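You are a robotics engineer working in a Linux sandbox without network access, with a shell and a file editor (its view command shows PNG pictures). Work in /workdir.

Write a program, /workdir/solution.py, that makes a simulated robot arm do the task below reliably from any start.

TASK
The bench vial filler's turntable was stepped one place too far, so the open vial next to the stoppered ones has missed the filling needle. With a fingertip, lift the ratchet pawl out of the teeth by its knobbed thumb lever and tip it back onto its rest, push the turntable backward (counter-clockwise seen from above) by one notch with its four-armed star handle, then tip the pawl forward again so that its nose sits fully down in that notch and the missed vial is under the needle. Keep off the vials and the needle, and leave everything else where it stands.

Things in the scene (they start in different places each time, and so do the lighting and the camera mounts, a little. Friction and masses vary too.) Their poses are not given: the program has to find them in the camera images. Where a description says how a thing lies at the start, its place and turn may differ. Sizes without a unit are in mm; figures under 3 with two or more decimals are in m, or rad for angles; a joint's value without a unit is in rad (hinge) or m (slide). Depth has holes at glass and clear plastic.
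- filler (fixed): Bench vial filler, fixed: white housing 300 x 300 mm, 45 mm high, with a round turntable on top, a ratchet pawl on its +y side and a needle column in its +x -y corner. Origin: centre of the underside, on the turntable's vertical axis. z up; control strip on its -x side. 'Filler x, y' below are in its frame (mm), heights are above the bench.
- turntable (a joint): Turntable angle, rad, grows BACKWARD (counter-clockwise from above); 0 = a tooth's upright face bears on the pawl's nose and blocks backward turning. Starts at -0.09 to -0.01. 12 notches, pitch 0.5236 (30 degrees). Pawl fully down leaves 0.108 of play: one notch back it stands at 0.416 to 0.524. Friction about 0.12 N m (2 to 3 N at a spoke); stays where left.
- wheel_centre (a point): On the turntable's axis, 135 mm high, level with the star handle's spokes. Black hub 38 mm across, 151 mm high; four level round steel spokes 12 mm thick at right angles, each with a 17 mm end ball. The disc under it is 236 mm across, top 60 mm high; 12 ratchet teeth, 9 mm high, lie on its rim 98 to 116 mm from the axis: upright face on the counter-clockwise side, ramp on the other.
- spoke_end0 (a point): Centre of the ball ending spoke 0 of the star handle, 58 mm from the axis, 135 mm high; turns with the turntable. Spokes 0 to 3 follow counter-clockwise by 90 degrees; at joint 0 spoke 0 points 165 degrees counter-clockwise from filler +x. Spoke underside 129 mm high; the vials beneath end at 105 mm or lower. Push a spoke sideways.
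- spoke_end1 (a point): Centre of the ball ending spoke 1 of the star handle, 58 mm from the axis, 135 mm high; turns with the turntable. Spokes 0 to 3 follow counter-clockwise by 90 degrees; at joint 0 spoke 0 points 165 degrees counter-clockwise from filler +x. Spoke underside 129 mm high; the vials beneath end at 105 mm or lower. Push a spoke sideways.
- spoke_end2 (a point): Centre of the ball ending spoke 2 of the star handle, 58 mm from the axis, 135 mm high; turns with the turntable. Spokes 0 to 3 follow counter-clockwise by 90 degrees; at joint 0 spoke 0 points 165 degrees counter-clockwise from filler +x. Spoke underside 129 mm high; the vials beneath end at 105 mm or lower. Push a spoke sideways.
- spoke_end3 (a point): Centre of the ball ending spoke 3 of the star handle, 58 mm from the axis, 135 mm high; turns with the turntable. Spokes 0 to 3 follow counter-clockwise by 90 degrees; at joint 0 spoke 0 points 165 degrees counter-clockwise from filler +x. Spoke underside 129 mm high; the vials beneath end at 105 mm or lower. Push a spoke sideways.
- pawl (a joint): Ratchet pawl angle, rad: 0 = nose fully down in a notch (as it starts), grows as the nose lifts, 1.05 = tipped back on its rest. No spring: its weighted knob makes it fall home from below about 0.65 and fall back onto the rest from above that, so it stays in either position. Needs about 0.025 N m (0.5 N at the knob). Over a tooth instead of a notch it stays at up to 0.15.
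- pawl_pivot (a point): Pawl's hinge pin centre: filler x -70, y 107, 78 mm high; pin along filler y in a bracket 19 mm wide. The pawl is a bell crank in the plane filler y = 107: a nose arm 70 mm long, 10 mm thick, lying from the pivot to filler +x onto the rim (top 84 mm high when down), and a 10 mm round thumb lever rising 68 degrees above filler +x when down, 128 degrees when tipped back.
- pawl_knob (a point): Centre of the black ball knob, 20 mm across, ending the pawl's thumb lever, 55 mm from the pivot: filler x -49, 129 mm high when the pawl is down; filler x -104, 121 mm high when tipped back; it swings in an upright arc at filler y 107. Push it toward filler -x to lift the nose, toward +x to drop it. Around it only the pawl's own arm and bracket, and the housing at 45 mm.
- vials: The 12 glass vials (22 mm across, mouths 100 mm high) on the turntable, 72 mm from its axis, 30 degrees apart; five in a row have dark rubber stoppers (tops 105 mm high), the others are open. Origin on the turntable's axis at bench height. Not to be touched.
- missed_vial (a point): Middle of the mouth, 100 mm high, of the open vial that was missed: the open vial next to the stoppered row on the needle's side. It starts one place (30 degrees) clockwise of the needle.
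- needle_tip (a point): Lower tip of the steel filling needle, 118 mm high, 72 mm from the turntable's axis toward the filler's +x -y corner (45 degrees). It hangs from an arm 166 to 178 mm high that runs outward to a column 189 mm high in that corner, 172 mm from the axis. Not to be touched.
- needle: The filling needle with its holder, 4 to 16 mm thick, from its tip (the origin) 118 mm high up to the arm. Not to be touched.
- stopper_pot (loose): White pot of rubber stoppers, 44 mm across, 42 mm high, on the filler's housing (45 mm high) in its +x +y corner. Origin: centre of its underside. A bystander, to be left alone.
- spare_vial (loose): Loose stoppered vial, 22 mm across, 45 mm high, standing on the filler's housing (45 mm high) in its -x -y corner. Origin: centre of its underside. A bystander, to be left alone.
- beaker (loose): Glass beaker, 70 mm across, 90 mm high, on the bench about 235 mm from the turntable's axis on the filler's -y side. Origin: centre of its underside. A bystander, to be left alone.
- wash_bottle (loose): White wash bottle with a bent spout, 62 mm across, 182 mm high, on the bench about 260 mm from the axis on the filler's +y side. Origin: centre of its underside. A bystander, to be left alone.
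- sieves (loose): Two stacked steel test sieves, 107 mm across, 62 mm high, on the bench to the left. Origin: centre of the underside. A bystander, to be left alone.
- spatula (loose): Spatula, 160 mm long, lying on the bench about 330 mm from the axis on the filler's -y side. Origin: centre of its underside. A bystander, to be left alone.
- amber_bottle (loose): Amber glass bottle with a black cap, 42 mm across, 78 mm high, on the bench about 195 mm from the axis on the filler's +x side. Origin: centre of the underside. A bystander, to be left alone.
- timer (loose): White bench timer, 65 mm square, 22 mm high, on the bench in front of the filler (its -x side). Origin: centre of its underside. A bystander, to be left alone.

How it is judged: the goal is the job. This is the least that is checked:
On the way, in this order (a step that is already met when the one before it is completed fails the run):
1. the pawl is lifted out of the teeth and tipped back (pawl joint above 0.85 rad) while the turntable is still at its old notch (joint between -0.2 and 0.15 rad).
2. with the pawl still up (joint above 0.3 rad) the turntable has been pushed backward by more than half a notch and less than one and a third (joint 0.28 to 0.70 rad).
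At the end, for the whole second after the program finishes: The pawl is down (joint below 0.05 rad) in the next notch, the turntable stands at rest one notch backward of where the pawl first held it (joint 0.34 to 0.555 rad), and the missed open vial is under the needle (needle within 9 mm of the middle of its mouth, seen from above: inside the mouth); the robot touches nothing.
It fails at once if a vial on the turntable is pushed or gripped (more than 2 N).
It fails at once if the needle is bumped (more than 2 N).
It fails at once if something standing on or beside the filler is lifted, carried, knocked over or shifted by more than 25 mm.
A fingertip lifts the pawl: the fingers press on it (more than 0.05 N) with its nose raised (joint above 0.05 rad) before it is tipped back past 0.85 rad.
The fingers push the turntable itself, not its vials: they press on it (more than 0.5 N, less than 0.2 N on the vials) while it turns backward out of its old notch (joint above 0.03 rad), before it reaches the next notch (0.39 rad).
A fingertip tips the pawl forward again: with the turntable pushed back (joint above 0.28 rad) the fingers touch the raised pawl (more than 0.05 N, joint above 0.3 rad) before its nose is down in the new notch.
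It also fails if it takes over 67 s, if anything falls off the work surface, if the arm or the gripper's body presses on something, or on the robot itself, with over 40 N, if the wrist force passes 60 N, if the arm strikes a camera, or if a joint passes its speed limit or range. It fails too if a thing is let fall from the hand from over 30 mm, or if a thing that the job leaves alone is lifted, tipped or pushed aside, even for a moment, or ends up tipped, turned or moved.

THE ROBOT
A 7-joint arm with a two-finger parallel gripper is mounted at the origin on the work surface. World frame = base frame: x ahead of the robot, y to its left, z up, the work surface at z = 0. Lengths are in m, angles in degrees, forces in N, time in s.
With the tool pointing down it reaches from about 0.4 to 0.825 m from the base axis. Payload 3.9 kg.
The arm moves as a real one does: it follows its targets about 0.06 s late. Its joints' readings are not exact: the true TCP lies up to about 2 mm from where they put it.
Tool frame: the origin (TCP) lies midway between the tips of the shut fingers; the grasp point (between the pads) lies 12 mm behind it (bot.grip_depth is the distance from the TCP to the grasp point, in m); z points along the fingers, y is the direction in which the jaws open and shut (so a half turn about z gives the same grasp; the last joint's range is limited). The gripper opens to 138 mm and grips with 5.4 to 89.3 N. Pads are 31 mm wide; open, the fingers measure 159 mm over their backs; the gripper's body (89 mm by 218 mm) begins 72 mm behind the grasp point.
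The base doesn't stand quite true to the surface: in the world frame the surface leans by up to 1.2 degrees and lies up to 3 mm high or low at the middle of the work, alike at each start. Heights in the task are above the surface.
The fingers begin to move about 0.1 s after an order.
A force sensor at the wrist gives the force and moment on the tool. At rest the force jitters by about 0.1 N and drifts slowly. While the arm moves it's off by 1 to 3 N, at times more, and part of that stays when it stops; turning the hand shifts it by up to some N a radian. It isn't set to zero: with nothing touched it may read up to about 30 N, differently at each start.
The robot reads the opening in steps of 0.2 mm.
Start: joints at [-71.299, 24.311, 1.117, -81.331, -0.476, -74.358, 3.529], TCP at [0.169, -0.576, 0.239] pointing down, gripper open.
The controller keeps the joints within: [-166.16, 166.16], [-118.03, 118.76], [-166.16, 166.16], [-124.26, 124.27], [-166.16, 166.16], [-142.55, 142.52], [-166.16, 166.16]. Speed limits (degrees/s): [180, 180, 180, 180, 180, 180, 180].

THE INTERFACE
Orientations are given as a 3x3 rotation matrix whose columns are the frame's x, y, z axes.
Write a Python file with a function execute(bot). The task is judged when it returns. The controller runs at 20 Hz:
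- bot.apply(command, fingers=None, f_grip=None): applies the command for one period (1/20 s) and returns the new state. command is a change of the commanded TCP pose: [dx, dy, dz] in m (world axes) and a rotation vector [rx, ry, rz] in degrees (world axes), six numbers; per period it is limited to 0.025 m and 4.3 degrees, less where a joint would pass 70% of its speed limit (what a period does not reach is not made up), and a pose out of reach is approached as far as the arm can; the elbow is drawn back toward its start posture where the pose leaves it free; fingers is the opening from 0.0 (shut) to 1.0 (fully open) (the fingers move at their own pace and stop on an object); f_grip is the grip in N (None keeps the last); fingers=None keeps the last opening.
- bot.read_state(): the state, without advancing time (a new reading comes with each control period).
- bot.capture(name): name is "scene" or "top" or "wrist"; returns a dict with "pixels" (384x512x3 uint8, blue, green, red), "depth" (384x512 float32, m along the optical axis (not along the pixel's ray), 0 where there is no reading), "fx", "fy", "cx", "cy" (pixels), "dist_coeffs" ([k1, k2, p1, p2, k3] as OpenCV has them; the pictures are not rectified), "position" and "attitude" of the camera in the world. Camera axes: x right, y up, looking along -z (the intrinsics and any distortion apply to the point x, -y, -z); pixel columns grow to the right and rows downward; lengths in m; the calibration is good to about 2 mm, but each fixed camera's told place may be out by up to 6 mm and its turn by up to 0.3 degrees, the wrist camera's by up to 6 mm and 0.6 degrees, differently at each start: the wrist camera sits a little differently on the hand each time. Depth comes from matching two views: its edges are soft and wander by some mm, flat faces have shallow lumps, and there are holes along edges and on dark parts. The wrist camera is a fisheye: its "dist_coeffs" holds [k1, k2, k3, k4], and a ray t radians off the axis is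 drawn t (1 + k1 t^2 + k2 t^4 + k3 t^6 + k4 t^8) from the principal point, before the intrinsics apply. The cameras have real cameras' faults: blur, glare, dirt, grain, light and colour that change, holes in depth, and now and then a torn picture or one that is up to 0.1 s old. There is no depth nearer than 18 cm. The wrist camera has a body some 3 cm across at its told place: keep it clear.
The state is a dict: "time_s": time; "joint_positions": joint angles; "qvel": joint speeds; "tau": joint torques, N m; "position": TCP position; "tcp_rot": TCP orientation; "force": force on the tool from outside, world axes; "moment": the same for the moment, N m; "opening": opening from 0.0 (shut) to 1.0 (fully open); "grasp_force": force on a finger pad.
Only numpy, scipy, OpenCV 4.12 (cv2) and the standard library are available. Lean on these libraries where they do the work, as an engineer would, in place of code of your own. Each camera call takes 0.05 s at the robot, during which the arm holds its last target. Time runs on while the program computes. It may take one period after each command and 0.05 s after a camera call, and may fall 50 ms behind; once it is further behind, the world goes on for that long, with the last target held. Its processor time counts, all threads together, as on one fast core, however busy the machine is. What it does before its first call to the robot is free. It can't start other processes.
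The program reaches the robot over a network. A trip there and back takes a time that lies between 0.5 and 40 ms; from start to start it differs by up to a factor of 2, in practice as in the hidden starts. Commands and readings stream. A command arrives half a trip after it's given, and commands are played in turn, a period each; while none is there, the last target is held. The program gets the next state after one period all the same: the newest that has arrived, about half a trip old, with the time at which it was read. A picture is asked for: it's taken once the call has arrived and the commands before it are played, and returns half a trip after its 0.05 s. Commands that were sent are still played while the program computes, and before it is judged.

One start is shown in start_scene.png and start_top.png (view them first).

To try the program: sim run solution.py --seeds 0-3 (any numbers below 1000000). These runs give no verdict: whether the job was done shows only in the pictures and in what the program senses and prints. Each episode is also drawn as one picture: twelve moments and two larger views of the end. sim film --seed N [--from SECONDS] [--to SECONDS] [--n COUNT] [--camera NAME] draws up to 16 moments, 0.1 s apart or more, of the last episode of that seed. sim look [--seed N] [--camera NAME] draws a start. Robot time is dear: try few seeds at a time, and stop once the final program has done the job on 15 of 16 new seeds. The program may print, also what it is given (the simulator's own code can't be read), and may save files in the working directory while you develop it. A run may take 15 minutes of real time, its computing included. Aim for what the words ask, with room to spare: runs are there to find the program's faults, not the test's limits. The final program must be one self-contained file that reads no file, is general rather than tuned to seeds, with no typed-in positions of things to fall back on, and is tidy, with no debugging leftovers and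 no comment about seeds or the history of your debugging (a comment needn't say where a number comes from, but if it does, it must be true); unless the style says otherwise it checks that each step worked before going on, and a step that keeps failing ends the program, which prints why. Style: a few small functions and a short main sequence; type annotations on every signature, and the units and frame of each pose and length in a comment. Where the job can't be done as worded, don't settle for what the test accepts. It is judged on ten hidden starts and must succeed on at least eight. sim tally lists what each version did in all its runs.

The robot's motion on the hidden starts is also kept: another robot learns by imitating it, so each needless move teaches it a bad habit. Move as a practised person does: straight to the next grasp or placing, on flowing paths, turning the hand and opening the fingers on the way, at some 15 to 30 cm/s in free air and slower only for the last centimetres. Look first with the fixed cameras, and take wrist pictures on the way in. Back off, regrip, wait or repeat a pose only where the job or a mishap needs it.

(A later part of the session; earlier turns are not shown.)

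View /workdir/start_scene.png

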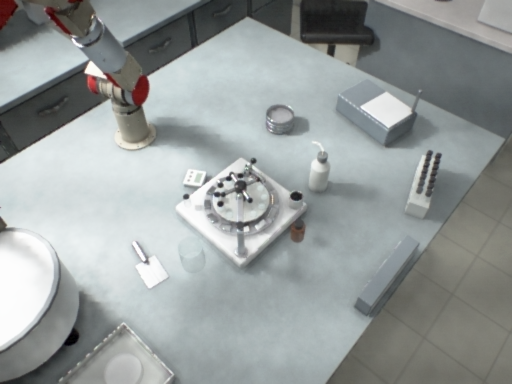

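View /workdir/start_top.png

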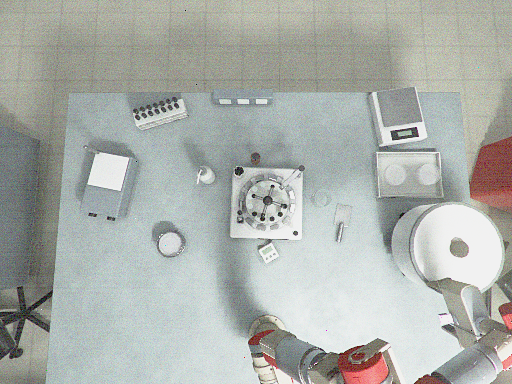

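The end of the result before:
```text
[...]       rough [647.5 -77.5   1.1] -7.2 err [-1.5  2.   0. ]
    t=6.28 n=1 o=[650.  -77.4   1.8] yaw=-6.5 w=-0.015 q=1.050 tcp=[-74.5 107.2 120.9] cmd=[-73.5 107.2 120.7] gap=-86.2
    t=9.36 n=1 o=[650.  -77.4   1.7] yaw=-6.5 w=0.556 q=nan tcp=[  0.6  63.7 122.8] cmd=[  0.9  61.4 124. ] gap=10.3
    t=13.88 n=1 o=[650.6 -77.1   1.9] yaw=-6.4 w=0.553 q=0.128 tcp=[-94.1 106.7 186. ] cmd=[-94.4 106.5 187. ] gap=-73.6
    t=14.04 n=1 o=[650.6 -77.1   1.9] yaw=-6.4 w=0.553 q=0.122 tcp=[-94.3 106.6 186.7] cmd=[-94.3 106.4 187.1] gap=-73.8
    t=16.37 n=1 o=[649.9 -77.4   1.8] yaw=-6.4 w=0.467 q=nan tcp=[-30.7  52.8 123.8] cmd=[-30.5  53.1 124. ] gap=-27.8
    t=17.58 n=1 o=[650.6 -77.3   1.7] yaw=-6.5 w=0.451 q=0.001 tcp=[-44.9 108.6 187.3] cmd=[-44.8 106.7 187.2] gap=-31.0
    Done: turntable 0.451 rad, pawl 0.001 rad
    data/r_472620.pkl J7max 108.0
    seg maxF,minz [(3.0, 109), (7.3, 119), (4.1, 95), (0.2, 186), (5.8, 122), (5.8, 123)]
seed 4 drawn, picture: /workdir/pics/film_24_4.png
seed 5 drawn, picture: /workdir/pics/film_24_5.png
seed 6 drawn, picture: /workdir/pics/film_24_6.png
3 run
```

```bash
cd /workdir; awk 'length>120{print FILENAME": "FNR" "length}' solution.py; cat solution.py
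```

```text
"""Step a vial filler's turntable back by one notch, using the shut fingers as one fingertip.

Lengths are in m and angles in rad. Frames: "world" is the robot's base frame, "filler" has its
origin on the bench under the turntable's axis, and "tool" has its origin at the TCP.
"""
from dataclasses import dataclass, replace
from typing import Any, Callable

import cv2
import numpy as np
from scipy.interpolate import BSpline
from scipy.ndimage import map_coordinates
from scipy.optimize import least_squares
from scipy.spatial.transform import Rotation

Array = np.ndarray
Picture = dict[str, Any]
Edges = tuple[Array, Array]  # points on an outline, and its dark-to-light direction at each

# The filler's shape (filler frame; m, rad).
HOUSING_HALF, HOUSING_TOP, HOUSING_ROUNDING = 0.150, 0.045, 0.012
STAR_RADIUS, STAR_HEIGHT, BALL_RADIUS = 0.058, 0.135, 0.0085
HUB, HUB_RADIUS = np.array([0, 0, 0.141]), 0.019
CAP, CAP_RADIUS = np.array([0.1216, -0.1216, 0.187]), 0.013  # the dark top of the needle's column
VIAL_CIRCLE, STOPPER_HEIGHT, STOPPER_RADIUS = 0.072, 0.103, 0.010
SPOKES = np.radians([165, 255, 345, 75])  # at turntable angle 0; the last one is pushed
STOPPERS = np.radians([135, 165, 195, 225, 255]) + 0.054  # at turntable angle 0
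PIVOT, LEVER, LEVER_RISE, KNOB_RADIUS = np.array([-0.070, 0.107, 0.078]), 0.055, np.radians(68), 0.010

# The filler's joints (rad).
NOTCH, NOTCH_PLAY = 0.47, 0.054  # the middle of the next notch, and its play to either side
PAWL_REST, PAWL_BALANCE, PAWL_OVERTRAVEL = 1.05, 0.65, 0.21

# The robot.
PERIOD = 0.05  # s
START_TARGET = np.array([0.1685, -0.576, 0.2385])  # world, m; the controller's first TCP target
FINGER_HALF = 0.011  # m, along tool y from the TCP to the back of a shut finger
FINGER_EDGE = 0.0145  # m, along tool x from the TCP to the fingertips' edge that the wrist camera sees
PAD_THICKNESS = 0.0025  # m
HAND = Rotation.from_matrix([[0, -1, 0], [-1, 0, 0], [0, 0, -1]])  # filler frame; camera over the star

# The moves.
TRAVEL_SPEED, HOP_SPEED, PUSH_SPEED, NUDGE_SPEED = 0.27, 0.17, 0.045, 0.01  # m/s
ACCELERATION = 0.45  # m/s^2
HOP_HEIGHT = 0.172   # m, filler z at which the TCP clears the star handle and the raised pawl
LOOK_HEIGHT = 0.187  # m, filler z of the TCP for the first and the last wrist picture
GAP = 0.014          # m, between finger and ball before a push
LEAST_YAW = -0.17    # rad, of the hand from HAND; keeps the last joint well within its range
FORCE_LIMIT = 18.0   # N
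TRIES = 4

# Fingertip below the ball's centre (m): before a push, and at its start, middle and end. The finger
# grips the knob by friction, so it has to rise along the knob's arc, steeply at first when dropping.
BELOW_LIFTING = np.array([0.015, 0.015, 0.011, 0.006])
BELOW_DROPPING = np.array([0.027, 0.021, 0.009, 0.008])
BELOW_SPOKE = np.array([0.008, 0.010, 0.011, 0.011])

# The outlines that are looked for in wrist pictures.
RIM = np.linspace(0, 2 * np.pi, 16, endpoint=False)
PARTS = np.repeat(["housing", "hub", "star", "cap"], len(RIM) * np.array([4, 1, 9, 1]))
MIN_CONTRAST = 0.3


class Failure(Exception):
    """A step cannot be done; the message says why."""


@dataclass(frozen=True)
class Frame:
    origin: Array   # world, m
    turn: Rotation  # its axes in the world

    def world(self, points: Array) -> Array:
        """Points (m) of this frame in the world (m)."""
        return self.origin + self.turn.apply(points)

    def local(self, points: Array) -> Array:
        """World points (m) in this frame (m)."""
        return self.turn.inv().apply(points - self.origin)


@dataclass(frozen=True)
class Filler(Frame):
    wheel: float = 0.0  # turntable angle, rad
    pawl: float = 0.0   # pawl angle, rad; NaN if it does not show


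def on_bench(plane: Array, x: float, y: float, yaw: float, wheel: float = 0.0) -> Filler:
    """A filler that stands on the bench's plane at world x, y (m), turned by yaw (rad)."""
    lean = Rotation.from_rotvec([plane[1], -plane[0], 0])
    return Filler(np.array([x, y, plane @ [x, y, 1]]), lean * Rotation.from_rotvec([0, 0, yaw]), wheel)


def on_circle(angles: Array, radius: float, height: float) -> Array:
    """Filler points (m) at angles (rad) on a level circle (m) round the turntable's axis."""
    return np.stack([radius * np.cos(angles), radius * np.sin(angles), np.full_like(angles, height)], -1)


def ball_centre(wheel: float | Array) -> Array:
    """Filler position (m) of the pushed spoke's end ball at turntable angles (rad)."""
    return on_circle(SPOKES[-1] + wheel, STAR_RADIUS, STAR_HEIGHT)


def knob_centre(pawl: float | Array) -> Array:
    """Filler position (m) of the knob at pawl angles (rad)."""
    return PIVOT + on_circle(LEVER_RISE + pawl, LEVER, 0)[..., [0, 2, 1]]


# ---------------------------------------------------------------- depth pictures

def camera_matrix(picture: Picture) -> Array:
    return np.array([[picture["fx"], 0, picture["cx"]], [0, picture["fy"], picture["cy"]], [0, 0, 1]])


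def bench_cloud(picture: Picture, stride: int) -> Array:
    """World points (m) over the bench in front of the robot, from every stride-th depth reading."""
    rows, cols = (index[::stride] for index in np.nonzero(picture["depth"]))
    undistort = cv2.fisheye.undistortPoints if len(picture["dist_coeffs"]) == 4 else cv2.undistortPoints
    rays = undistort(np.c_[cols, rows][:, None].astype(float), camera_matrix(picture), picture["dist_coeffs"])
    points = np.c_[rays[:, 0] * [1, -1], -np.ones(len(rays))] * picture["depth"][rows, cols, None]
    points = points @ picture["attitude"].T + picture["position"]
    return points[np.all((points > [0.2, -0.5, -0.05]) & (points < [1.0, 0.5, 0.25]), axis=1)]


def fit_bench(points: Array) -> Array:
    """The bench's plane z = a x + b y + c (world, m) as (a, b, c)."""
    design, plane = np.c_[points[:, :2], np.ones(len(points))], np.zeros(3)
    for band in (0.025, 0.010, 0.005):
        near = abs(points[:, 2] - design @ plane) < band
        plane = np.linalg.lstsq(design[near], points[near, 2], rcond=None)[0]
    return plane


def housing_centre(top: Array) -> Array | None:
    """World x, y (m) of the turntable's axis, from those (m) of the points as high as the housing."""
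    cell, reach = 0.005, 32
    grid, xs, ys = np.histogram2d(*top.T, bins=[np.arange(0.2, 1.0, cell), np.arange(-0.5, 0.5, cell)])
    radius = cell * np.hypot(*np.mgrid[-reach:reach + 1, -reach:reach + 1])
    ring = (radius > 0.12) & (radius < HOUSING_HALF)  # the housing shows all round the turntable
    match = cv2.filter2D((grid > 0).astype(np.float32), -1, (ring - 0.3 * (radius < 0.11)) / ring.sum())
    row, col = np.unravel_index(match.argmax(), match.shape)
    return np.array([xs[row], ys[col]]) + cell / 2 if match.max() > 0.3 else None


def find_filler(bot: Any) -> Filler:
    """The filler's rough pose, from its housing and its needle arm as the fixed cameras see them."""
    for _ in range(TRIES):
        clouds = [bench_cloud(bot.capture(name), 2) for name in ("top", "scene")]
        planes = [fit_bench(cloud) for cloud in clouds]
        xy = np.vstack(clouds)[:, :2]
        height = np.concatenate([c[:, 2] - c[:, :2] @ p[:2] - p[2] for c, p in zip(clouds, planes)])
        top = abs(height - HOUSING_TOP) < 0.008
        if (centre := housing_centre(xy[top])) is None:
            continue
        spot = (xy - centre) @ [1, 1j]
        corners = spot[top & (abs(spot) > 0.16) & (abs(spot) < 0.21)]
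        arm = spot[(height > 0.16) & (height < 0.20) & (abs(spot) > 0.06) & (abs(spot) < 0.18)]
        if min(len(corners), len(arm)) > 10:
            yaw = np.angle(-np.mean(corners ** 4)) / 4  # up to quarter turns, which the arm settles
            yaw += np.pi / 2 * np.round((np.angle(arm.mean()) + np.pi / 4 - yaw) / (np.pi / 2))
            return on_bench(np.mean(planes, axis=0), *centre, yaw)
    raise Failure("the fixed cameras do not show the filler")


# ---------------------------------------------------------------- outlines in wrist pictures

def rim_edges(centres: Array, radius: float, eye: Array | None = None) -> Edges:
    """The outlines (m) of dark balls as seen from eye (m) or, with no eye, of dark level discs."""
    centres, level = np.atleast_2d(centres), on_circle(RIM, 1, 0)
    facing = np.zeros_like(centres) if eye is None else eye - centres
    facing /= np.linalg.norm(facing, axis=1, keepdims=True) + 1e-9
    outward = level - (facing @ level.T)[..., None] * facing[:, None]
    outward /= np.linalg.norm(outward, axis=2, keepdims=True)
    return (centres[:, None] + radius * outward).reshape(-1, 3), outward.reshape(-1, 3)


def housing_edges(eye: Array) -> Edges:
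    """The outline (filler, m) of the white housing's rounded upper edges as seen from eye (filler, m)."""
    inward = on_circle(np.repeat(np.arange(4) * np.pi / 2, len(RIM)), 1, 0)
    along = np.cross(inward, [0, 0, 1])
    axis = (along * np.tile(np.linspace(-0.11, 0.11, len(RIM)), 4)[:, None]
            - (HOUSING_HALF - HOUSING_ROUNDING) * inward + [0, 0, HOUSING_TOP - HOUSING_ROUNDING])
    across = np.cross(eye - axis, along)
    return axis - HOUSING_ROUNDING * across / np.linalg.norm(across, axis=1, keepdims=True), inward


def star_edges(wheel: float, eye: Array) -> Edges:
    """The outlines (filler, m) of the end balls and the stoppers at a turntable angle (rad)."""
    return tuple(np.concatenate([
        rim_edges(on_circle(SPOKES + wheel, STAR_RADIUS, STAR_HEIGHT), BALL_RADIUS, eye),
        rim_edges(on_circle(STOPPERS + wheel, VIAL_CIRCLE, STOPPER_HEIGHT), STOPPER_RADIUS)], axis=1))


def pad_edges(x: float, y: float) -> Edges:
    """The sides (tool, m) of the dark line that the shut fingers' pads make, displaced by x, y (m)."""
    sides = [([x + FINGER_EDGE, y + side * PAD_THICKNESS, -up], [0, side, 0])
             for side in (-1, 1) for up in np.linspace(0.005, 0.045, 16)]
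    return tuple(np.array(sides).swapaxes(0, 1))


def project(picture: Picture, frame: Frame, points: Array, directions: Array) -> Edges:
    """An outline (m, in the given frame) as pixels and unit directions in a wrist picture."""
    seen = (frame.world(np.vstack([points, points + 0.001 * directions])) - picture["position"]) @ picture["attitude"]
    rays = seen[:, :2] / seen[:, 2:] * [-1, 1]
    pixels = cv2.fisheye.distortPoints(rays[:, None], camera_matrix(picture), picture["dist_coeffs"])
    here, beyond = pixels.reshape(2, -1, 2)
    return here, (beyond - here) / np.linalg.norm(beyond - here, axis=1, keepdims=True)


def brightness(picture: Picture) -> Array:
    """Smoothed log brightness, in which an edge is about as strong in any light."""
    grey = cv2.cvtColor(picture["pixels"], cv2.COLOR_BGR2GRAY).astype(np.float32)
    return np.log(cv2.GaussianBlur(grey, (0, 0), 0.8) + 0.5 * np.median(grey[::8, ::8]) + 5)


def contrast(image: Array, pixels: Array, normals: Array, span: float = 1.0) -> Array:
    """How much lighter (-1 to 1) the image gets across the pixels, from span (pixels) before to after."""
    light, dark = (map_coordinates(image, np.moveaxis(pixels + side * normals, -1, 0)[::-1], order=1, mode="nearest")
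                   for side in (span, -span))
    return np.tanh(3 * (light - dark))


def best_shift(image: Array, pixels: Array, normals: Array, across: int, down: int) -> Array:
    """The shift, up to across and down (pixels) either way, that lays an outline best on the image's edges."""
    shifts = np.mgrid[-across:across + 1, -down:down + 1].reshape(2, -1).T
    return shifts[contrast(image, pixels + shifts[:, None], normals, 2).mean(axis=1).argmax()]


def fit_outline(image: Array, outline: Callable[[Array], Edges], guess: Array, spread: Array,
                shift: Array) -> tuple[Array, Array]:
    """The values, some spread from the guess, that lay outline(values) on the image's edges.

    Edges are first sought at shift (pixels) from the guess. Also returns each point's contrast.
    """
    values, (pixels, normals) = guess, outline(guess)
    slopes = np.stack([100 * (outline(guess + step / 100)[0] - pixels) for step in np.diag(spread)], -1)
    for reach in (2.5, 2.0, 1.5):
        steps = np.arange(-reach, reach + 0.01, 0.25)
        strength = contrast(image, pixels + shift + steps[:, None, None] * normals, normals)
        weight = 2 * np.clip(strength.max(axis=0) - 0.1, 0, 0.5)
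        wanted = np.r_[weight * (steps[strength.argmax(axis=0)] + normals @ shift), (guess - values) / spread, 0]
        design = np.c_[np.einsum("ni,nik->nk", normals, slopes), np.ones(len(pixels))]  # last: glare's bleed
        design = np.vstack([weight[:, None] * design, np.eye(len(guess) + 1)])
        change = least_squares(lambda x: design @ x - wanted, np.zeros(len(guess) + 1), lambda x: design.copy(),
                               loss="soft_l1", f_scale=0.5, ftol=1e-3).x
        values, shift = values + spread * change[:-1], np.zeros(2)
        pixels, normals = outline(values)
    return values, contrast(image, pixels, normals, 2)


def measure_filler(picture: Picture, guess: Filler) -> Filler | None:
    """The filler's pose and its turntable's angle in a wrist picture; None if they are not clear."""
    image, eye = brightness(picture), guess.local(picture["position"])
    plane = fit_bench(bench_cloud(picture, 17))
    housing, hub, cap = housing_edges(eye), rim_edges(HUB, HUB_RADIUS, eye), rim_edges(CAP, CAP_RADIUS)

    def outline(values: Array) -> Edges:  # world x, y (m), yaw and turntable angle (rad)
        edges = np.concatenate([housing, hub, star_edges(values[3], eye), cap], axis=1)
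        return project(picture, on_bench(plane, *values), *edges)

    place = np.r_[guess.origin[:2], guess.turn.as_rotvec()[2]]
    frame, wheels = on_bench(plane, *place), np.linspace(-0.2, 0.8, 26)
    shift = best_shift(image, *project(picture, frame, *hub), 12, 12)
    pixels, normals = project(picture, frame, *np.concatenate([star_edges(a, eye) for a in wheels], axis=1))
    wheel = wheels[contrast(image, pixels + shift, normals, 2).reshape(len(wheels), -1).mean(axis=1).argmax()]
    values, scores = fit_outline(image, outline, np.r_[place, wheel], np.array([0.02, 0.02, 0.03, 0.2]), shift)
    hub_seen, star_seen, *yaw_seen = (scores[PARTS == part].mean() for part in ("hub", "star", "housing", "cap"))
    return on_bench(plane, *values) if min(hub_seen, star_seen, max(yaw_seen)) > MIN_CONTRAST else None


def measure_pawl(picture: Picture, filler: Filler) -> float:
    """The pawl's angle (rad); NaN unless the wrist picture shows its knob in a place where it can stay."""
    image, eye = brightness(picture), filler.local(picture["position"])

    def outline(values: Array) -> Edges:  # pawl angles (rad), then the knob's shift along filler y (m)
        return project(picture, filler, *rim_edges(knob_centre(values[:-1]) + [0, values[-1], 0], KNOB_RADIUS, eye))

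    pawls = np.r_[np.linspace(-0.02, 0.2, 10), np.linspace(0.9, 1.1, 10)]
    pawl = pawls[contrast(image, *outline(np.r_[pawls, 0]), 2).reshape(len(pawls), -1).mean(axis=1).argmax()]
    values, scores = fit_outline(image, outline, np.r_[pawl, 0], np.array([0.2, 0.003]), np.zeros(2))
    return values[0] if scores.mean() > 1.7 * MIN_CONTRAST and abs(values[0] - pawl) < 0.08 else np.nan


def measure_fingers(picture: Picture) -> Array:
    """How far (tool, m) the shut fingertips seem displaced in a wrist picture posed in the tool frame.

    x comes from their end in the depth, y from the line between them; either is 0 if it does not show.
    """
    tool, image = Frame(np.zeros(3), Rotation.identity()), brightness(picture)
    beyond = cv2.GaussianBlur((picture["depth"] > 0.23).astype(np.float32), (0, 0), 1.5) / 3
    xs = np.linspace(-0.009, 0.009, 37)
    ends = np.array([[FINGER_EDGE + x, y, 0] for x in xs for y in np.linspace(-0.02, 0.005, 12)])
    end_seen = contrast(beyond, *project(picture, tool, ends, np.array([0, 0, 1]))).reshape(len(xs), -1).mean(axis=1)
    x = xs[end_seen.argmax()] if end_seen.max() > MIN_CONTRAST else 0.0

    def outline(values: Array) -> Edges:  # tool y (m)
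        return project(picture, tool, *pad_edges(x, values[0]))

    shift = best_shift(image, *outline(np.zeros(1)), 5, 0)
    (y,), line_seen = fit_outline(image, outline, np.zeros(1), np.array([0.02]), shift)
    return np.array([x, y if line_seen.mean() > MIN_CONTRAST else 0.0, 0.0])


# ---------------------------------------------------------------- motion

def timed_path(corners: Array, first: float, last: float) -> Array:
    """One row per period along a curve that rounds off the corners, from speed first to last (m/s).

    A row holds a position (m), then values that are carried along, then a speed limit (m/s).
    """
    knots = np.r_[0, 0, np.linspace(0, 1, len(corners) - 1), 1, 1]
    curve = BSpline(knots, corners, 2)(np.linspace(0, 1, 400))
    along = np.r_[0, np.cumsum(np.linalg.norm(np.diff(curve[:, :3], axis=0), axis=1) + 1e-9)]
    bend = np.linalg.norm(np.gradient(np.gradient(curve[:, :3], along, axis=0), along, axis=0), axis=1)
    square = np.minimum(curve[:, -1] ** 2, ACCELERATION / (bend + 1e-6))
    square[[0, -1]] = first ** 2, last ** 2
    ramp = 2 * ACCELERATION * along
    square = np.minimum.accumulate(square - ramp) + ramp                # speeding up
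    square = np.minimum.accumulate((square + ramp)[::-1])[::-1] - ramp  # slowing down
    speed = np.sqrt(np.maximum(square, 1e-8))
    times = np.r_[0, np.cumsum(2 * np.diff(along) / (speed[1:] + speed[:-1]))]
    ticks = np.linspace(0, times[-1], int(np.ceil(times[-1] / PERIOD)) + 1)[1:]
    return np.stack([np.interp(ticks, times, column) for column in curve.T], -1)


class Robot:
    """The arm with its commanded TCP pose, and the wrist camera."""

    def __init__(self, bot: Any, bench_z: float) -> None:
        picture, state = bot.capture("wrist"), bot.read_state()
        self.bot = bot
        self.bench_z = bench_z  # world, m; under the filler, as the fixed cameras see it
        self.target, self.turn = START_TARGET, Rotation.from_matrix(state["tcp_rot"])  # world, m
        self.speed = 0.0  # m/s, at the end of the last move
        self.mount = {"position": (picture["position"] - state["position"]) @ state["tcp_rot"],
                      "attitude": state["tcp_rot"].T @ picture["attitude"]}  # the camera; tool, m
        self.camera_error: Array | None = None  # tool, m

    def step(self, target: Array, turn: Rotation) -> dict[str, Any]:
        """Command a TCP pose (world, m) for one period, with the fingers shut."""
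        command = np.r_[target - self.target, (turn * self.turn.inv()).as_rotvec(degrees=True)]
        self.target, self.turn = target, turn
        return self.bot.apply(command, fingers=0.0, f_grip=20.0)

    def settle(self, heading: Array | None = None) -> None:
        """Let the arm catch up with its target: longer, if it sticks short of it along heading (world)."""
        self.step(self.target, self.turn)
        for _ in range(30):
            behind = self.target - self.step(self.target, self.turn)["position"]
            if heading is None or behind @ heading < 0.0007:
                break
        self.speed = 0.0

    def pose(self, filler: Filler) -> Array:
        """The commanded TCP position (filler, m) and the hand's yaw from HAND (rad)."""
        return np.r_[filler.local(self.target), (filler.turn.inv() * self.turn * HAND.inv()).as_rotvec()[2]]

    def glide(self, filler: Filler, poses: Array, speeds: list[float], last: float = 0.0) -> None:
        """Flow past poses (filler x, y, z in m, yaw in rad) at speeds (m/s), and end at speed last (m/s)."""
        start, free = self.turn, self.bot.read_state()["force"]
        turns = filler.turn * Rotation.from_rotvec(np.outer(poses[:, 3], [0, 0, 1])) * HAND
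        corners = np.c_[filler.world(poses[:, :3]), (turns * start.inv()).as_rotvec(), speeds]
        path = timed_path(np.vstack([np.r_[self.target, 0, 0, 0, speeds[0]], corners]), self.speed, last)
        for index, row in enumerate(path):
            state = self.step(row[:3], Rotation.from_rotvec(row[3:6]) * start)
            if np.linalg.norm(state["force"] - free) > FORCE_LIMIT:
                for earlier in path[:index][::-1][:8]:
                    self.step(earlier[:3], self.turn)
                raise Failure("the hand ran into something")
        self.speed = last

    def look(self, guess: Filler) -> Filler:
        """The filler as the wrist camera sees it, placed relative to the fingertips that it also sees."""
        for _ in range(2 * TRIES):
            picture = self.bot.capture("wrist")
            if (seen := measure_filler(picture, guess)) is not None:
                if self.camera_error is None:
                    self.camera_error = measure_fingers(picture | self.mount)
                x, y, z = seen.origin - self.turn.apply(self.camera_error)
                origin = np.array([x, y, (z + self.bench_z) / 2])
                return replace(seen, origin=origin, pawl=measure_pawl(picture, seen))
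            self.settle()
        raise Failure("the wrist camera does not show the filler clearly")


def at_height(pose: Array, z: float) -> Array:
    """The pose (filler; m, rad) moved up or down to z (m)."""
    return np.r_[pose[:2], z, pose[3]]


def backed_off(pose: Array, distance: float) -> Array:
    """The pose (filler; m, rad) moved square to the fingers' backs; a positive distance (m) is toward +x."""
    return pose + distance * np.array([np.cos(pose[3]), np.sin(pose[3]), 0, 0])


def lift_off(here: Array, filler: Filler) -> list[Array]:
    """Poses that take the hand from here (all filler; m, rad) up to the hop height."""
    from_ball = here[:3] - ball_centre(filler.wheel)
    if here[2] > HOP_HEIGHT:
        return []
    if np.linalg.norm(from_ball) > 0.035:
        return [at_height(here, HOP_HEIGHT)]
    clear = backed_off(here, np.sign(from_ball[0]) * GAP)  # let go of the spoke before rising
    return [clear, at_height(clear, HOP_HEIGHT)]


def withdraw(robot: Robot, filler: Filler) -> None:
    """Take the hand up to where it touches nothing and its camera sees the whole pawl."""
    if poses := lift_off(robot.pose(filler), filler):
        poses.append(np.array([poses[-1][0], PIVOT[1], LOOK_HEIGHT, 0]))
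        robot.glide(filler, np.array(poses), [HOP_SPEED] * len(poses))


def push(robot: Robot, filler: Filler, track: Array, radius: float, below: Array) -> None:
    """Push a ball of a radius (m) with a finger's back.

    track: three places of the ball's centre (filler, m), each with the hand's yaw (rad).
    below: how far (m) the fingertip is under that centre, before the push and at each place.
    """
    side, here = np.sign(track[0, 0] - track[-1, 0]), robot.pose(filler)
    touching = [backed_off(place, side * (radius + FINGER_HALF)) for place in track]
    poses = np.array([backed_off(touching[0], side * GAP), *touching])
    poses[:, 2] -= below
    if np.linalg.norm((here - poses[1])[:3]) < GAP / 2:  # still touching it: go on from here
        reached = np.r_[filler.local(robot.bot.read_state()["position"]), here[3]]
        robot.glide(filler, poses[2:] + reached - poses[1], [NUDGE_SPEED] * 2)
    else:
        hop = [*lift_off(here, filler), at_height(poses[0], HOP_HEIGHT)]
        robot.glide(filler, np.vstack([*hop, poses]), [HOP_SPEED] * len(hop) + [PUSH_SPEED] * 3 + [PUSH_SPEED / 2])
    robot.settle(robot.turn.apply([0, side, 0]))


# ---------------------------------------------------------------- the job

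def achieve(robot: Robot, filler: Filler, action: Callable[[Robot, Filler], None],
            done: Callable[[Filler], bool]) -> Filler:
    """Do an action and check it with the wrist camera; repeat it if two pictures both show it undone."""
    for _ in range(TRIES):
        action(robot, filler)
        for _ in range(2):
            filler = robot.look(filler)
            if done(filler):
                return filler
            robot.settle()
    raise Failure(f"{action.__name__} keeps failing: turntable {filler.wheel:.3f} rad, pawl {filler.pawl:.3f} rad")


def in_notch(filler: Filler) -> bool:
    """Whether the turntable stands well inside the play of the next notch."""
    return abs(filler.wheel - NOTCH) < 0.6 * NOTCH_PLAY


def approach(robot: Robot, rough: Filler) -> Filler:
    """Go over the pawl, shutting the fingers, and measure the filler on the way down."""
    above = at_height(backed_off(np.r_[knob_centre(0.0), 0], KNOB_RADIUS + FINGER_HALF + GAP), LOOK_HEIGHT)
    rise = np.array([0, 0, 0.075, 0])  # m
    robot.glide(rough, np.array([robot.pose(rough) + rise, above + rise, above]), [TRAVEL_SPEED] * 3, 1.5 * PUSH_SPEED)
    return robot.look(rough)


def swing_pawl(robot: Robot, filler: Filler, start: float, end: float, below: Array) -> None:
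    """Push the knob from pawl angle start to end (rad), over its balance point; see push for below (m)."""
    push(robot, filler, np.c_[knob_centre(np.linspace(start, end, 3)), np.zeros(3)], KNOB_RADIUS, below)


def lift_pawl(robot: Robot, filler: Filler) -> None:
    """Tip the pawl back so that it falls onto its rest; if its knob does not show, rise for a better view."""
    if np.isnan(filler.pawl):
        withdraw(robot, filler)
    else:
        swing_pawl(robot, filler, 0.0, PAWL_BALANCE + PAWL_OVERTRAVEL, BELOW_LIFTING)


def turn_wheel(robot: Robot, filler: Filler) -> None:
    """Push a spoke's end ball to the middle of the next notch, turning the hand with the spoke."""
    wheels = np.linspace(filler.wheel, NOTCH, 3)
    yaws = np.maximum(SPOKES[-1] + wheels - np.pi / 2, LEAST_YAW)
    push(robot, filler, np.c_[ball_centre(wheels), yaws], BALL_RADIUS, BELOW_SPOKE)


def seat_pawl(robot: Robot, filler: Filler) -> None:
    """Tip the pawl forward or, if its nose lies on a tooth, bring the notch under it; then let go."""
    if filler.pawl < PAWL_BALANCE:
        filler = achieve(robot, filler, turn_wheel, in_notch)
    else:
        swing_pawl(robot, filler, PAWL_REST, PAWL_BALANCE - PAWL_OVERTRAVEL, BELOW_DROPPING)
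    withdraw(robot, filler)


def execute(bot: Any) -> None:
    try:
        filler = find_filler(bot)
        robot = Robot(bot, filler.origin[2])
        filler = approach(robot, filler)
        filler = achieve(robot, replace(filler, pawl=0.0), lift_pawl, lambda f: f.pawl > 0.9)
        filler = achieve(robot, filler, turn_wheel, in_notch)
        filler = achieve(robot, replace(filler, pawl=PAWL_REST), seat_pawl,
                         lambda f: f.pawl < 0.04 and abs(f.wheel - NOTCH) < NOTCH_PLAY)
        print(f"Done: turntable {filler.wheel:.3f} rad, pawl {filler.pawl:.3f} rad")
    except Failure as reason:
        print(f"Stopped: {reason}")
```

```bash
cd /workdir; cat > stress.py <<'E'
from solution import *
import pickle,glob
rng=np.random.default_rng(0); R=[]
class B:
    def __init__(s,d): s.d=d
    def capture(s,n): return [p for m,p,_ in s.d['pics'] if m==n][0]
for n in sorted(glob.glob('data/r_*'))+['data/old/r_452942.pkl','data/old/r_435530.pkl','data/old/r_460016.pkl']:
    d=pickle.load(open(n,'rb')); G=find_filler(B(d))
    for _,w,s in d['pics'][3:]:
        F=measure_filler(w,G); q=measure_pawl(w,F)
        for k in range(12):
            im=cv2.GaussianBlur(w['pixels'].astype('f4'),(0,0),rng.uniform(.1,1.2))*rng.uniform(.4,1.25)+rng.uniform(0,25)
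            m=np.zeros((384,512),'f4'); cv2.circle(m,(int(rng.uniform(200,320)),int(rng.uniform(100,220))),8,.6,-1); m=cv2.GaussianBlur(m,(0,0),4)[...,None]
            im=np.clip(im*(1-m)+m*rng.choice([30,255])+rng.normal(0,5,im.shape),0,255).astype('u1')
            g=Filler(F.origin+rng.uniform(-.013,.013,3),F.turn*Rotation.from_rotvec([0,0,rng.uniform(-.035,.035)])); w2=w|{'pixels':im}
            H=measure_filler(w2,g)
            if H is None: R.append([np.nan]*4); continue
            q2=measure_pawl(w2,H); R.append([np.linalg.norm(H.origin-F.origin)*1e3,H.wheel-F.wheel,q2-q,np.isnan(q2) and not np.isnan(q)])
R=np.array(R,float); print(len(R),'rejected',np.isnan(R[:,0]).sum(),'knob lost',np.nansum(R[:,3])); print(np.nanpercentile(abs(R[:,:3]),[50,95,99,100],axis=0).round(3))
E
OMP_NUM_THREADS=1 python3 stress.py
```

```text
612 rejected 0 knob lost 34.0
[[0.066 0.001 0.003]
 [0.173 0.005 0.014]
 [0.258 0.007 0.023]
 [0.437 0.01  0.06 ]]
```

```bash
cd /workdir; sim run solution.py --seeds 100-107
```

```text
seed 100: ran (15.31 s)
  peaks (forces smoothed over 0.04 s; joint_speed as a share of its limit): {'wrist_N': 5.41, 'joint_speed': 0.26}
  printed:
    Done: turntable 0.476 rad, pawl -0.006 rad
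seed 101: ran (15.16 s)
  peaks (forces smoothed over 0.04 s; joint_speed as a share of its limit): {'wrist_N': 5.55, 'joint_speed': 0.23}
  printed:
    Done: turntable 0.456 rad, pawl 0.005 rad
seed 102: ran (15.08 s)
  peaks (forces smoothed over 0.04 s; joint_speed as a share of its limit): {'wrist_N': 6.45, 'joint_speed': 0.27}
  printed:
    Done: turntable 0.483 rad, pawl -0.004 rad
seed 103: ran (15.02 s)
  peaks (forces smoothed over 0.04 s; joint_speed as a share of its limit): {'wrist_N': 7.18, 'joint_speed': 0.2}
  printed:
    Done: turntable 0.479 rad, pawl -0.001 rad
seed 104: ran (15.39 s)
  peaks (forces smoothed over 0.04 s; joint_speed as a share of its limit): {'wrist_N': 5.91, 'joint_speed': 0.25}
  printed:
    Done: turntable 0.476 rad, pawl 0.003 rad
seed 105: ran (15.48 s)
  peaks (forces smoothed over 0.04 s; joint_speed as a share of its limit): {'wrist_N': 7.08, 'joint_speed': 0.23}
  printed:
    Done: turntable 0.463 rad, pawl 0.001 rad
seed 106: ran (15.15 s)
  peaks (forces smoothed over 0.04 s; joint_speed as a share of its limit): {'wrist_N': 6.84, 'joint_speed': 0.22}
  printed:
    Done: turntable 0.463 rad, pawl -0.003 rad
seed 107: ran (15.07 s)
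  peaks (forces smoothed over 0.04 s; joint_speed as a share of its limit): {'wrist_N': 6.51, 'joint_speed': 0.22}
  printed:
    Done: turntable 0.466 rad, pawl -0.003 rad
seed 100 drawn, picture: /workdir/pics/film_32_100.png
seed 101 drawn, picture: /workdir/pics/film_32_101.png
seed 102 drawn, picture: /workdir/pics/film_32_102.png
seed 103 drawn, picture: /workdir/pics/film_32_103.png
seed 104 drawn, picture: /workdir/pics/film_32_104.png
seed 105 drawn, picture: /workdir/pics/film_32_105.png
seed 106 drawn, picture: /workdir/pics/film_32_106.png
seed 107 drawn, picture: /workdir/pics/film_32_107.png
8 run
```

```bash
cd /workdir; sim run solution.py --seeds 108-115; sim tally | tail -8; python3 - <<'E'
import cv2,glob,numpy as np
ims=[]
for s in range(100,116):
    im=cv2.imread(sorted(glob.glob(f'pics/film_*_{s}.png'))[-1])[675:,:600]
    c=cv2.resize(im[70:270,170:380],(480,457),interpolation=cv2.INTER_CUBIC); cv2.putText(c,str(s),(5,20),0,.7,(0,255,255),2); ims.append(c)
cv2.imwrite('a.png',np.vstack([np.hstack(ims[i:i+4]) for i in range(0,16,4)]))
E
```

View /workdir/a.png

```text
seed 108: ran (15.31 s)
  peaks (forces smoothed over 0.04 s; joint_speed as a share of its limit): {'wrist_N': 6.53, 'joint_speed': 0.24}
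  printed:
    Done: turntable 0.480 rad, pawl 0.000 rad
seed 109: ran (15.26 s)
  peaks (forces smoothed over 0.04 s; joint_speed as a share of its limit): {'wrist_N': 6.14, 'joint_speed': 0.25}
  printed:
    Done: turntable 0.483 rad, pawl -0.003 rad
seed 110: ran (15.34 s)
  peaks (forces smoothed over 0.04 s; joint_speed as a share of its limit): {'wrist_N': 6.46, 'joint_speed': 0.22}
  printed:
    Done: turntable 0.466 rad, pawl 0.006 rad
seed 111: ran (14.97 s)
  peaks (forces smoothed over 0.04 s; joint_speed as a share of its limit): {'wrist_N': 7.1, 'joint_speed': 0.2}
  printed:
    Done: turntable 0.457 rad, pawl -0.005 rad
seed 112: ran (15.77 s)
  peaks (forces smoothed over 0.04 s; joint_speed as a share of its limit): {'wrist_N': 6.17, 'joint_speed': 0.25}
  printed:
    Done: turntable 0.470 rad, pawl -0.001 rad
seed 113: ran (14.87 s)
  peaks (forces smoothed over 0.04 s; joint_speed as a share of its limit): {'wrist_N': 7.02, 'joint_speed': 0.23}
  printed:
    Done: turntable 0.471 rad, pawl 0.003 rad
seed 114: ran (14.88 s)
  peaks (forces smoothed over 0.04 s; joint_speed as a share of its limit): {'wrist_N': 6.53, 'joint_speed': 0.21}
  printed:
    Done: turntable 0.481 rad, pawl 0.012 rad
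seed 115: ran (15.22 s)
  peaks (forces smoothed over 0.04 s; joint_speed as a share of its limit): {'wrist_N': 6.94, 'joint_speed': 0.21}
  printed:
    Done: turntable 0.479 rad, pawl 0.003 rad
seed 108 drawn, picture: /workdir/pics/film_40_108.png
seed 109 drawn, picture: /workdir/pics/film_40_109.png
seed 110 drawn, picture: /workdir/pics/film_40_110.png
seed 111 drawn, picture: /workdir/pics/film_40_111.png
seed 112 drawn, picture: /workdir/pics/film_40_112.png
seed 113 drawn, picture: /workdir/pics/film_40_113.png
seed 114 drawn, picture: /workdir/pics/film_40_114.png
seed 115 drawn, picture: /workdir/pics/film_40_115.png
8 run
version 2, probe.py: 2 runs, on seeds 1-2; peak wrist force 3 N, highest fall 0 mm, largest shift of a thing to be left alone 0 mm
version 3, dev.py: 3 runs, on seeds 0-2; peak wrist force 10 N, highest fall 0 mm, largest shift of a thing to be left alone 0 mm
version 4, dev2.py: 2 runs, on seeds 0-1; peak wrist force 9 N, highest fall 0 mm, largest shift of a thing to be left alone 0 mm
version 5, dev.py: 4 runs, on seeds 3-6; peak wrist force 11 N, highest fall 0 mm, largest shift of a thing to be left alone 0 mm
version 6, dev.py: 4 runs, on seeds 4-7; peak wrist force 7 N, highest fall 0 mm, largest shift of a thing to be left alone 0 mm
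version 7, dev3.py: 3 runs, on seeds 4-6; peak wrist force 7 N, highest fall 0 mm, largest shift of a thing to be left alone 0 mm
version 8, dev3.py: 3 runs, on seeds 4-6; peak wrist force 7 N, highest fall 0 mm, largest shift of a thing to be left alone 0 mm
version 9, solution.py as it stands: 16 runs, on seeds 100-115; peak wrist force 7 N, highest fall 0 mm, largest shift of a thing to be left alone 0 mm
```

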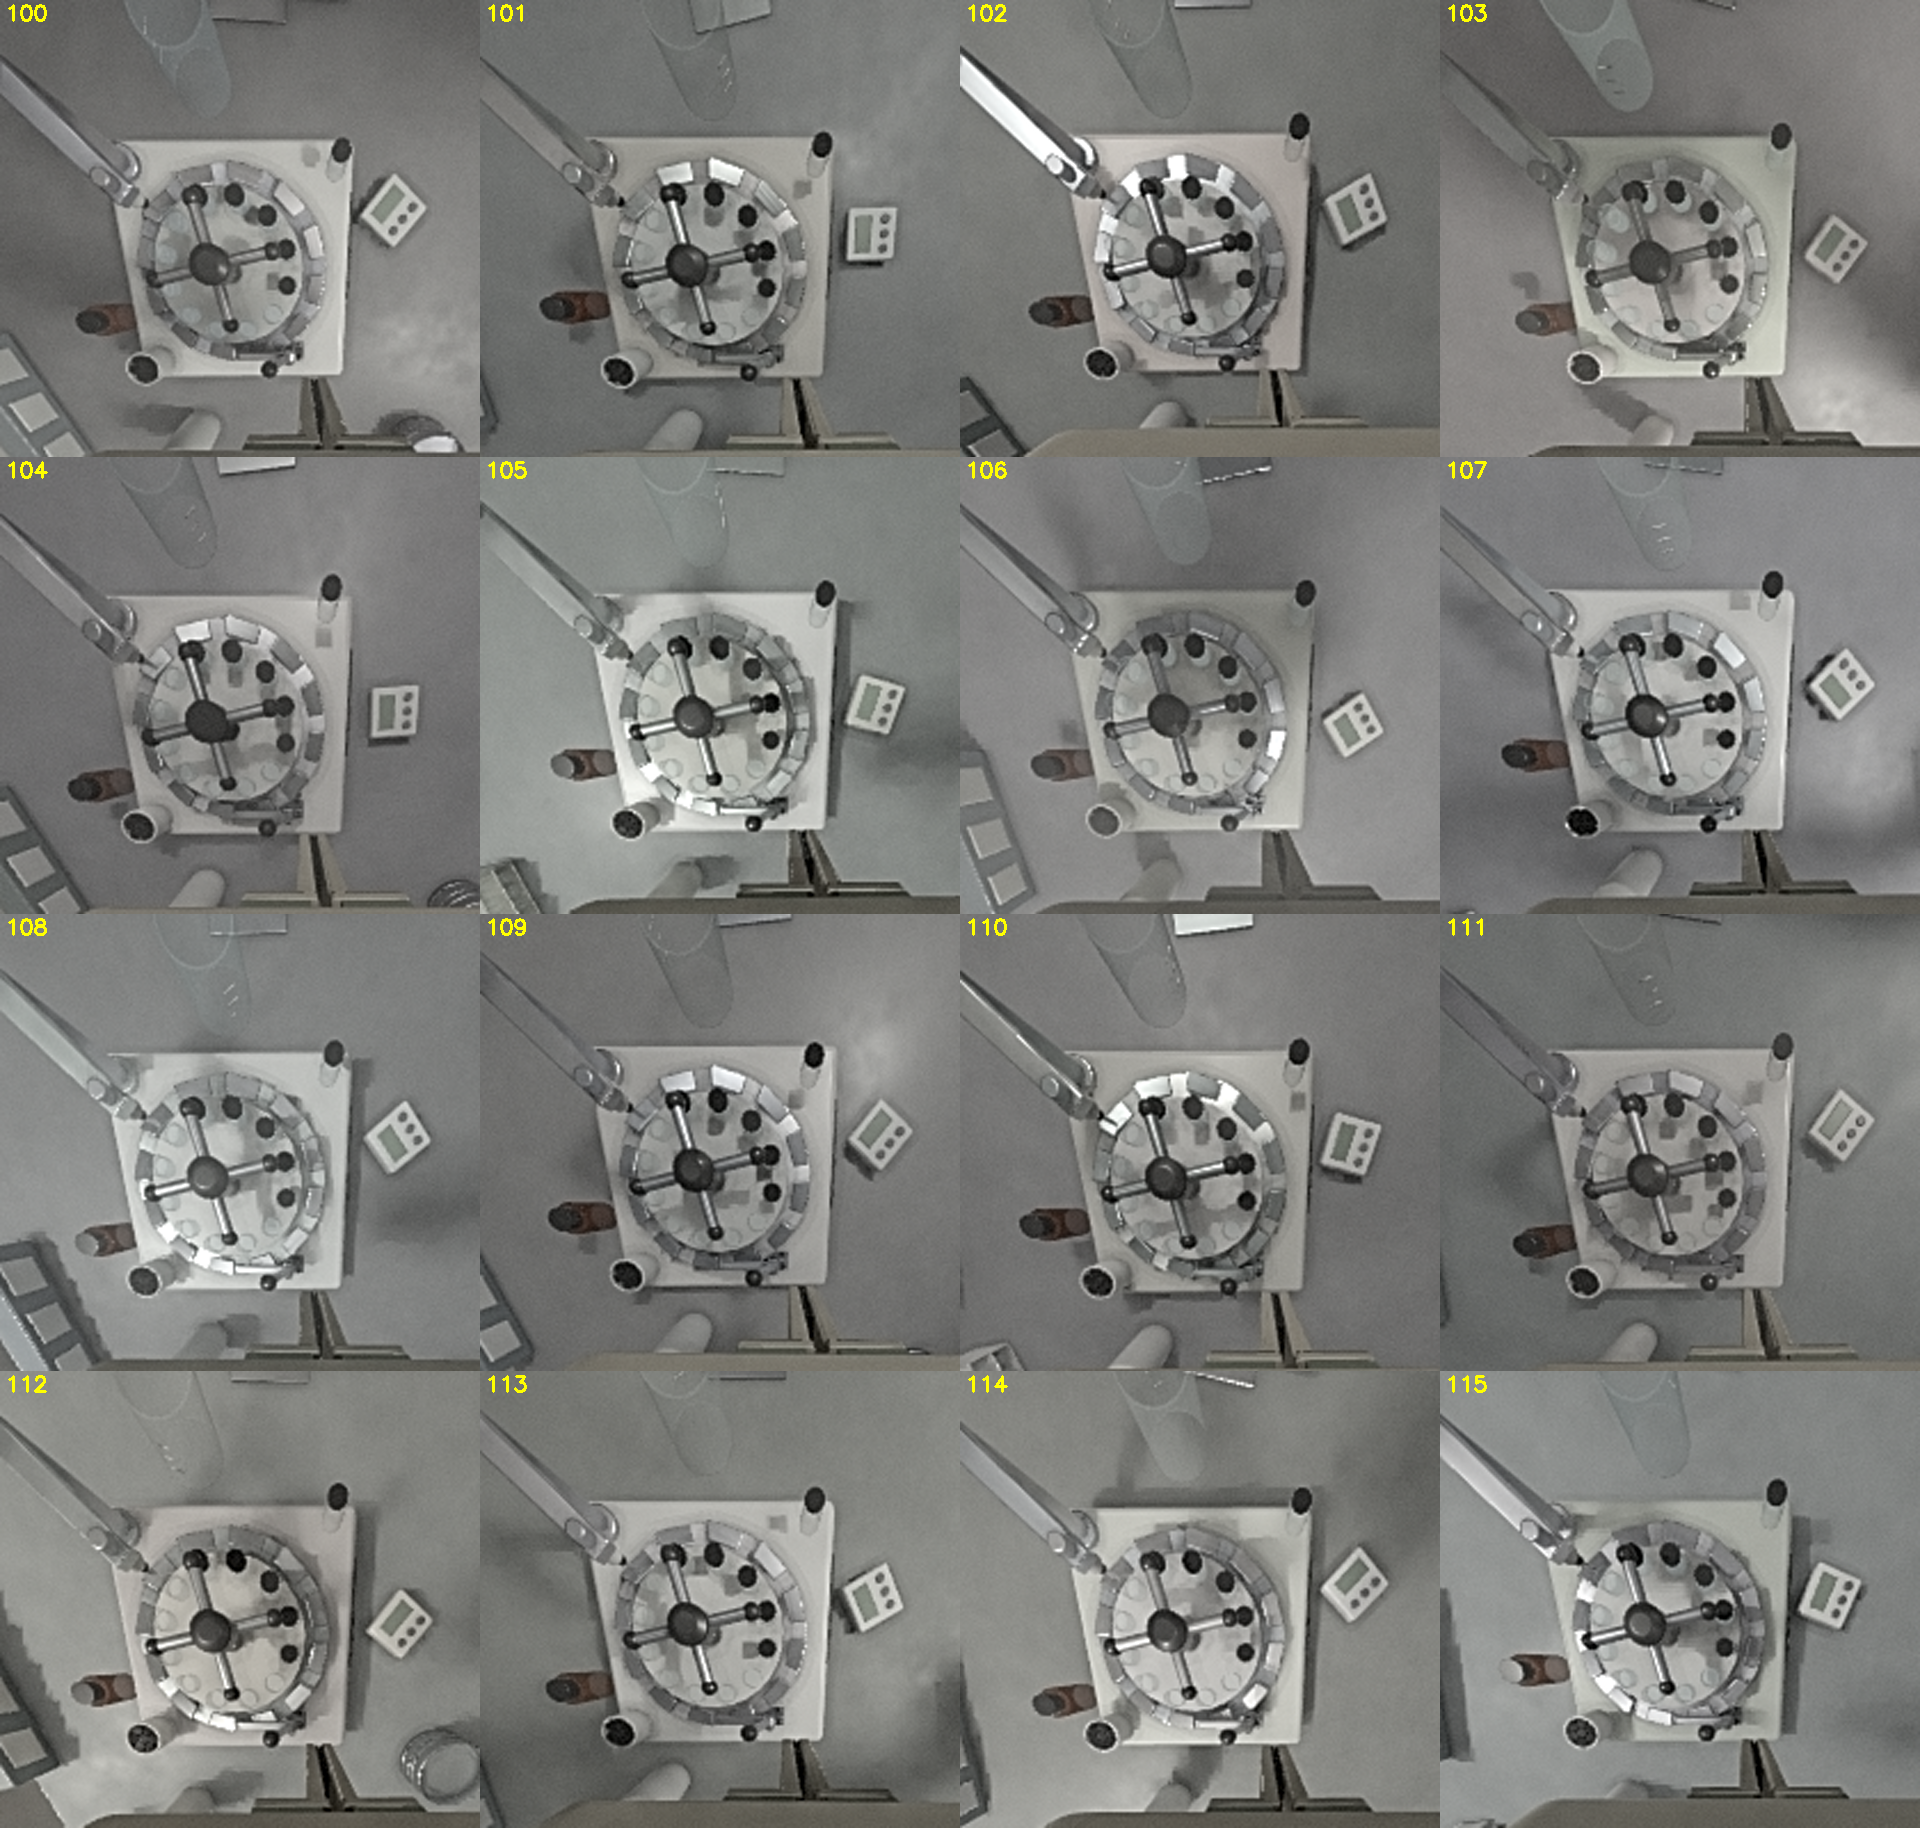

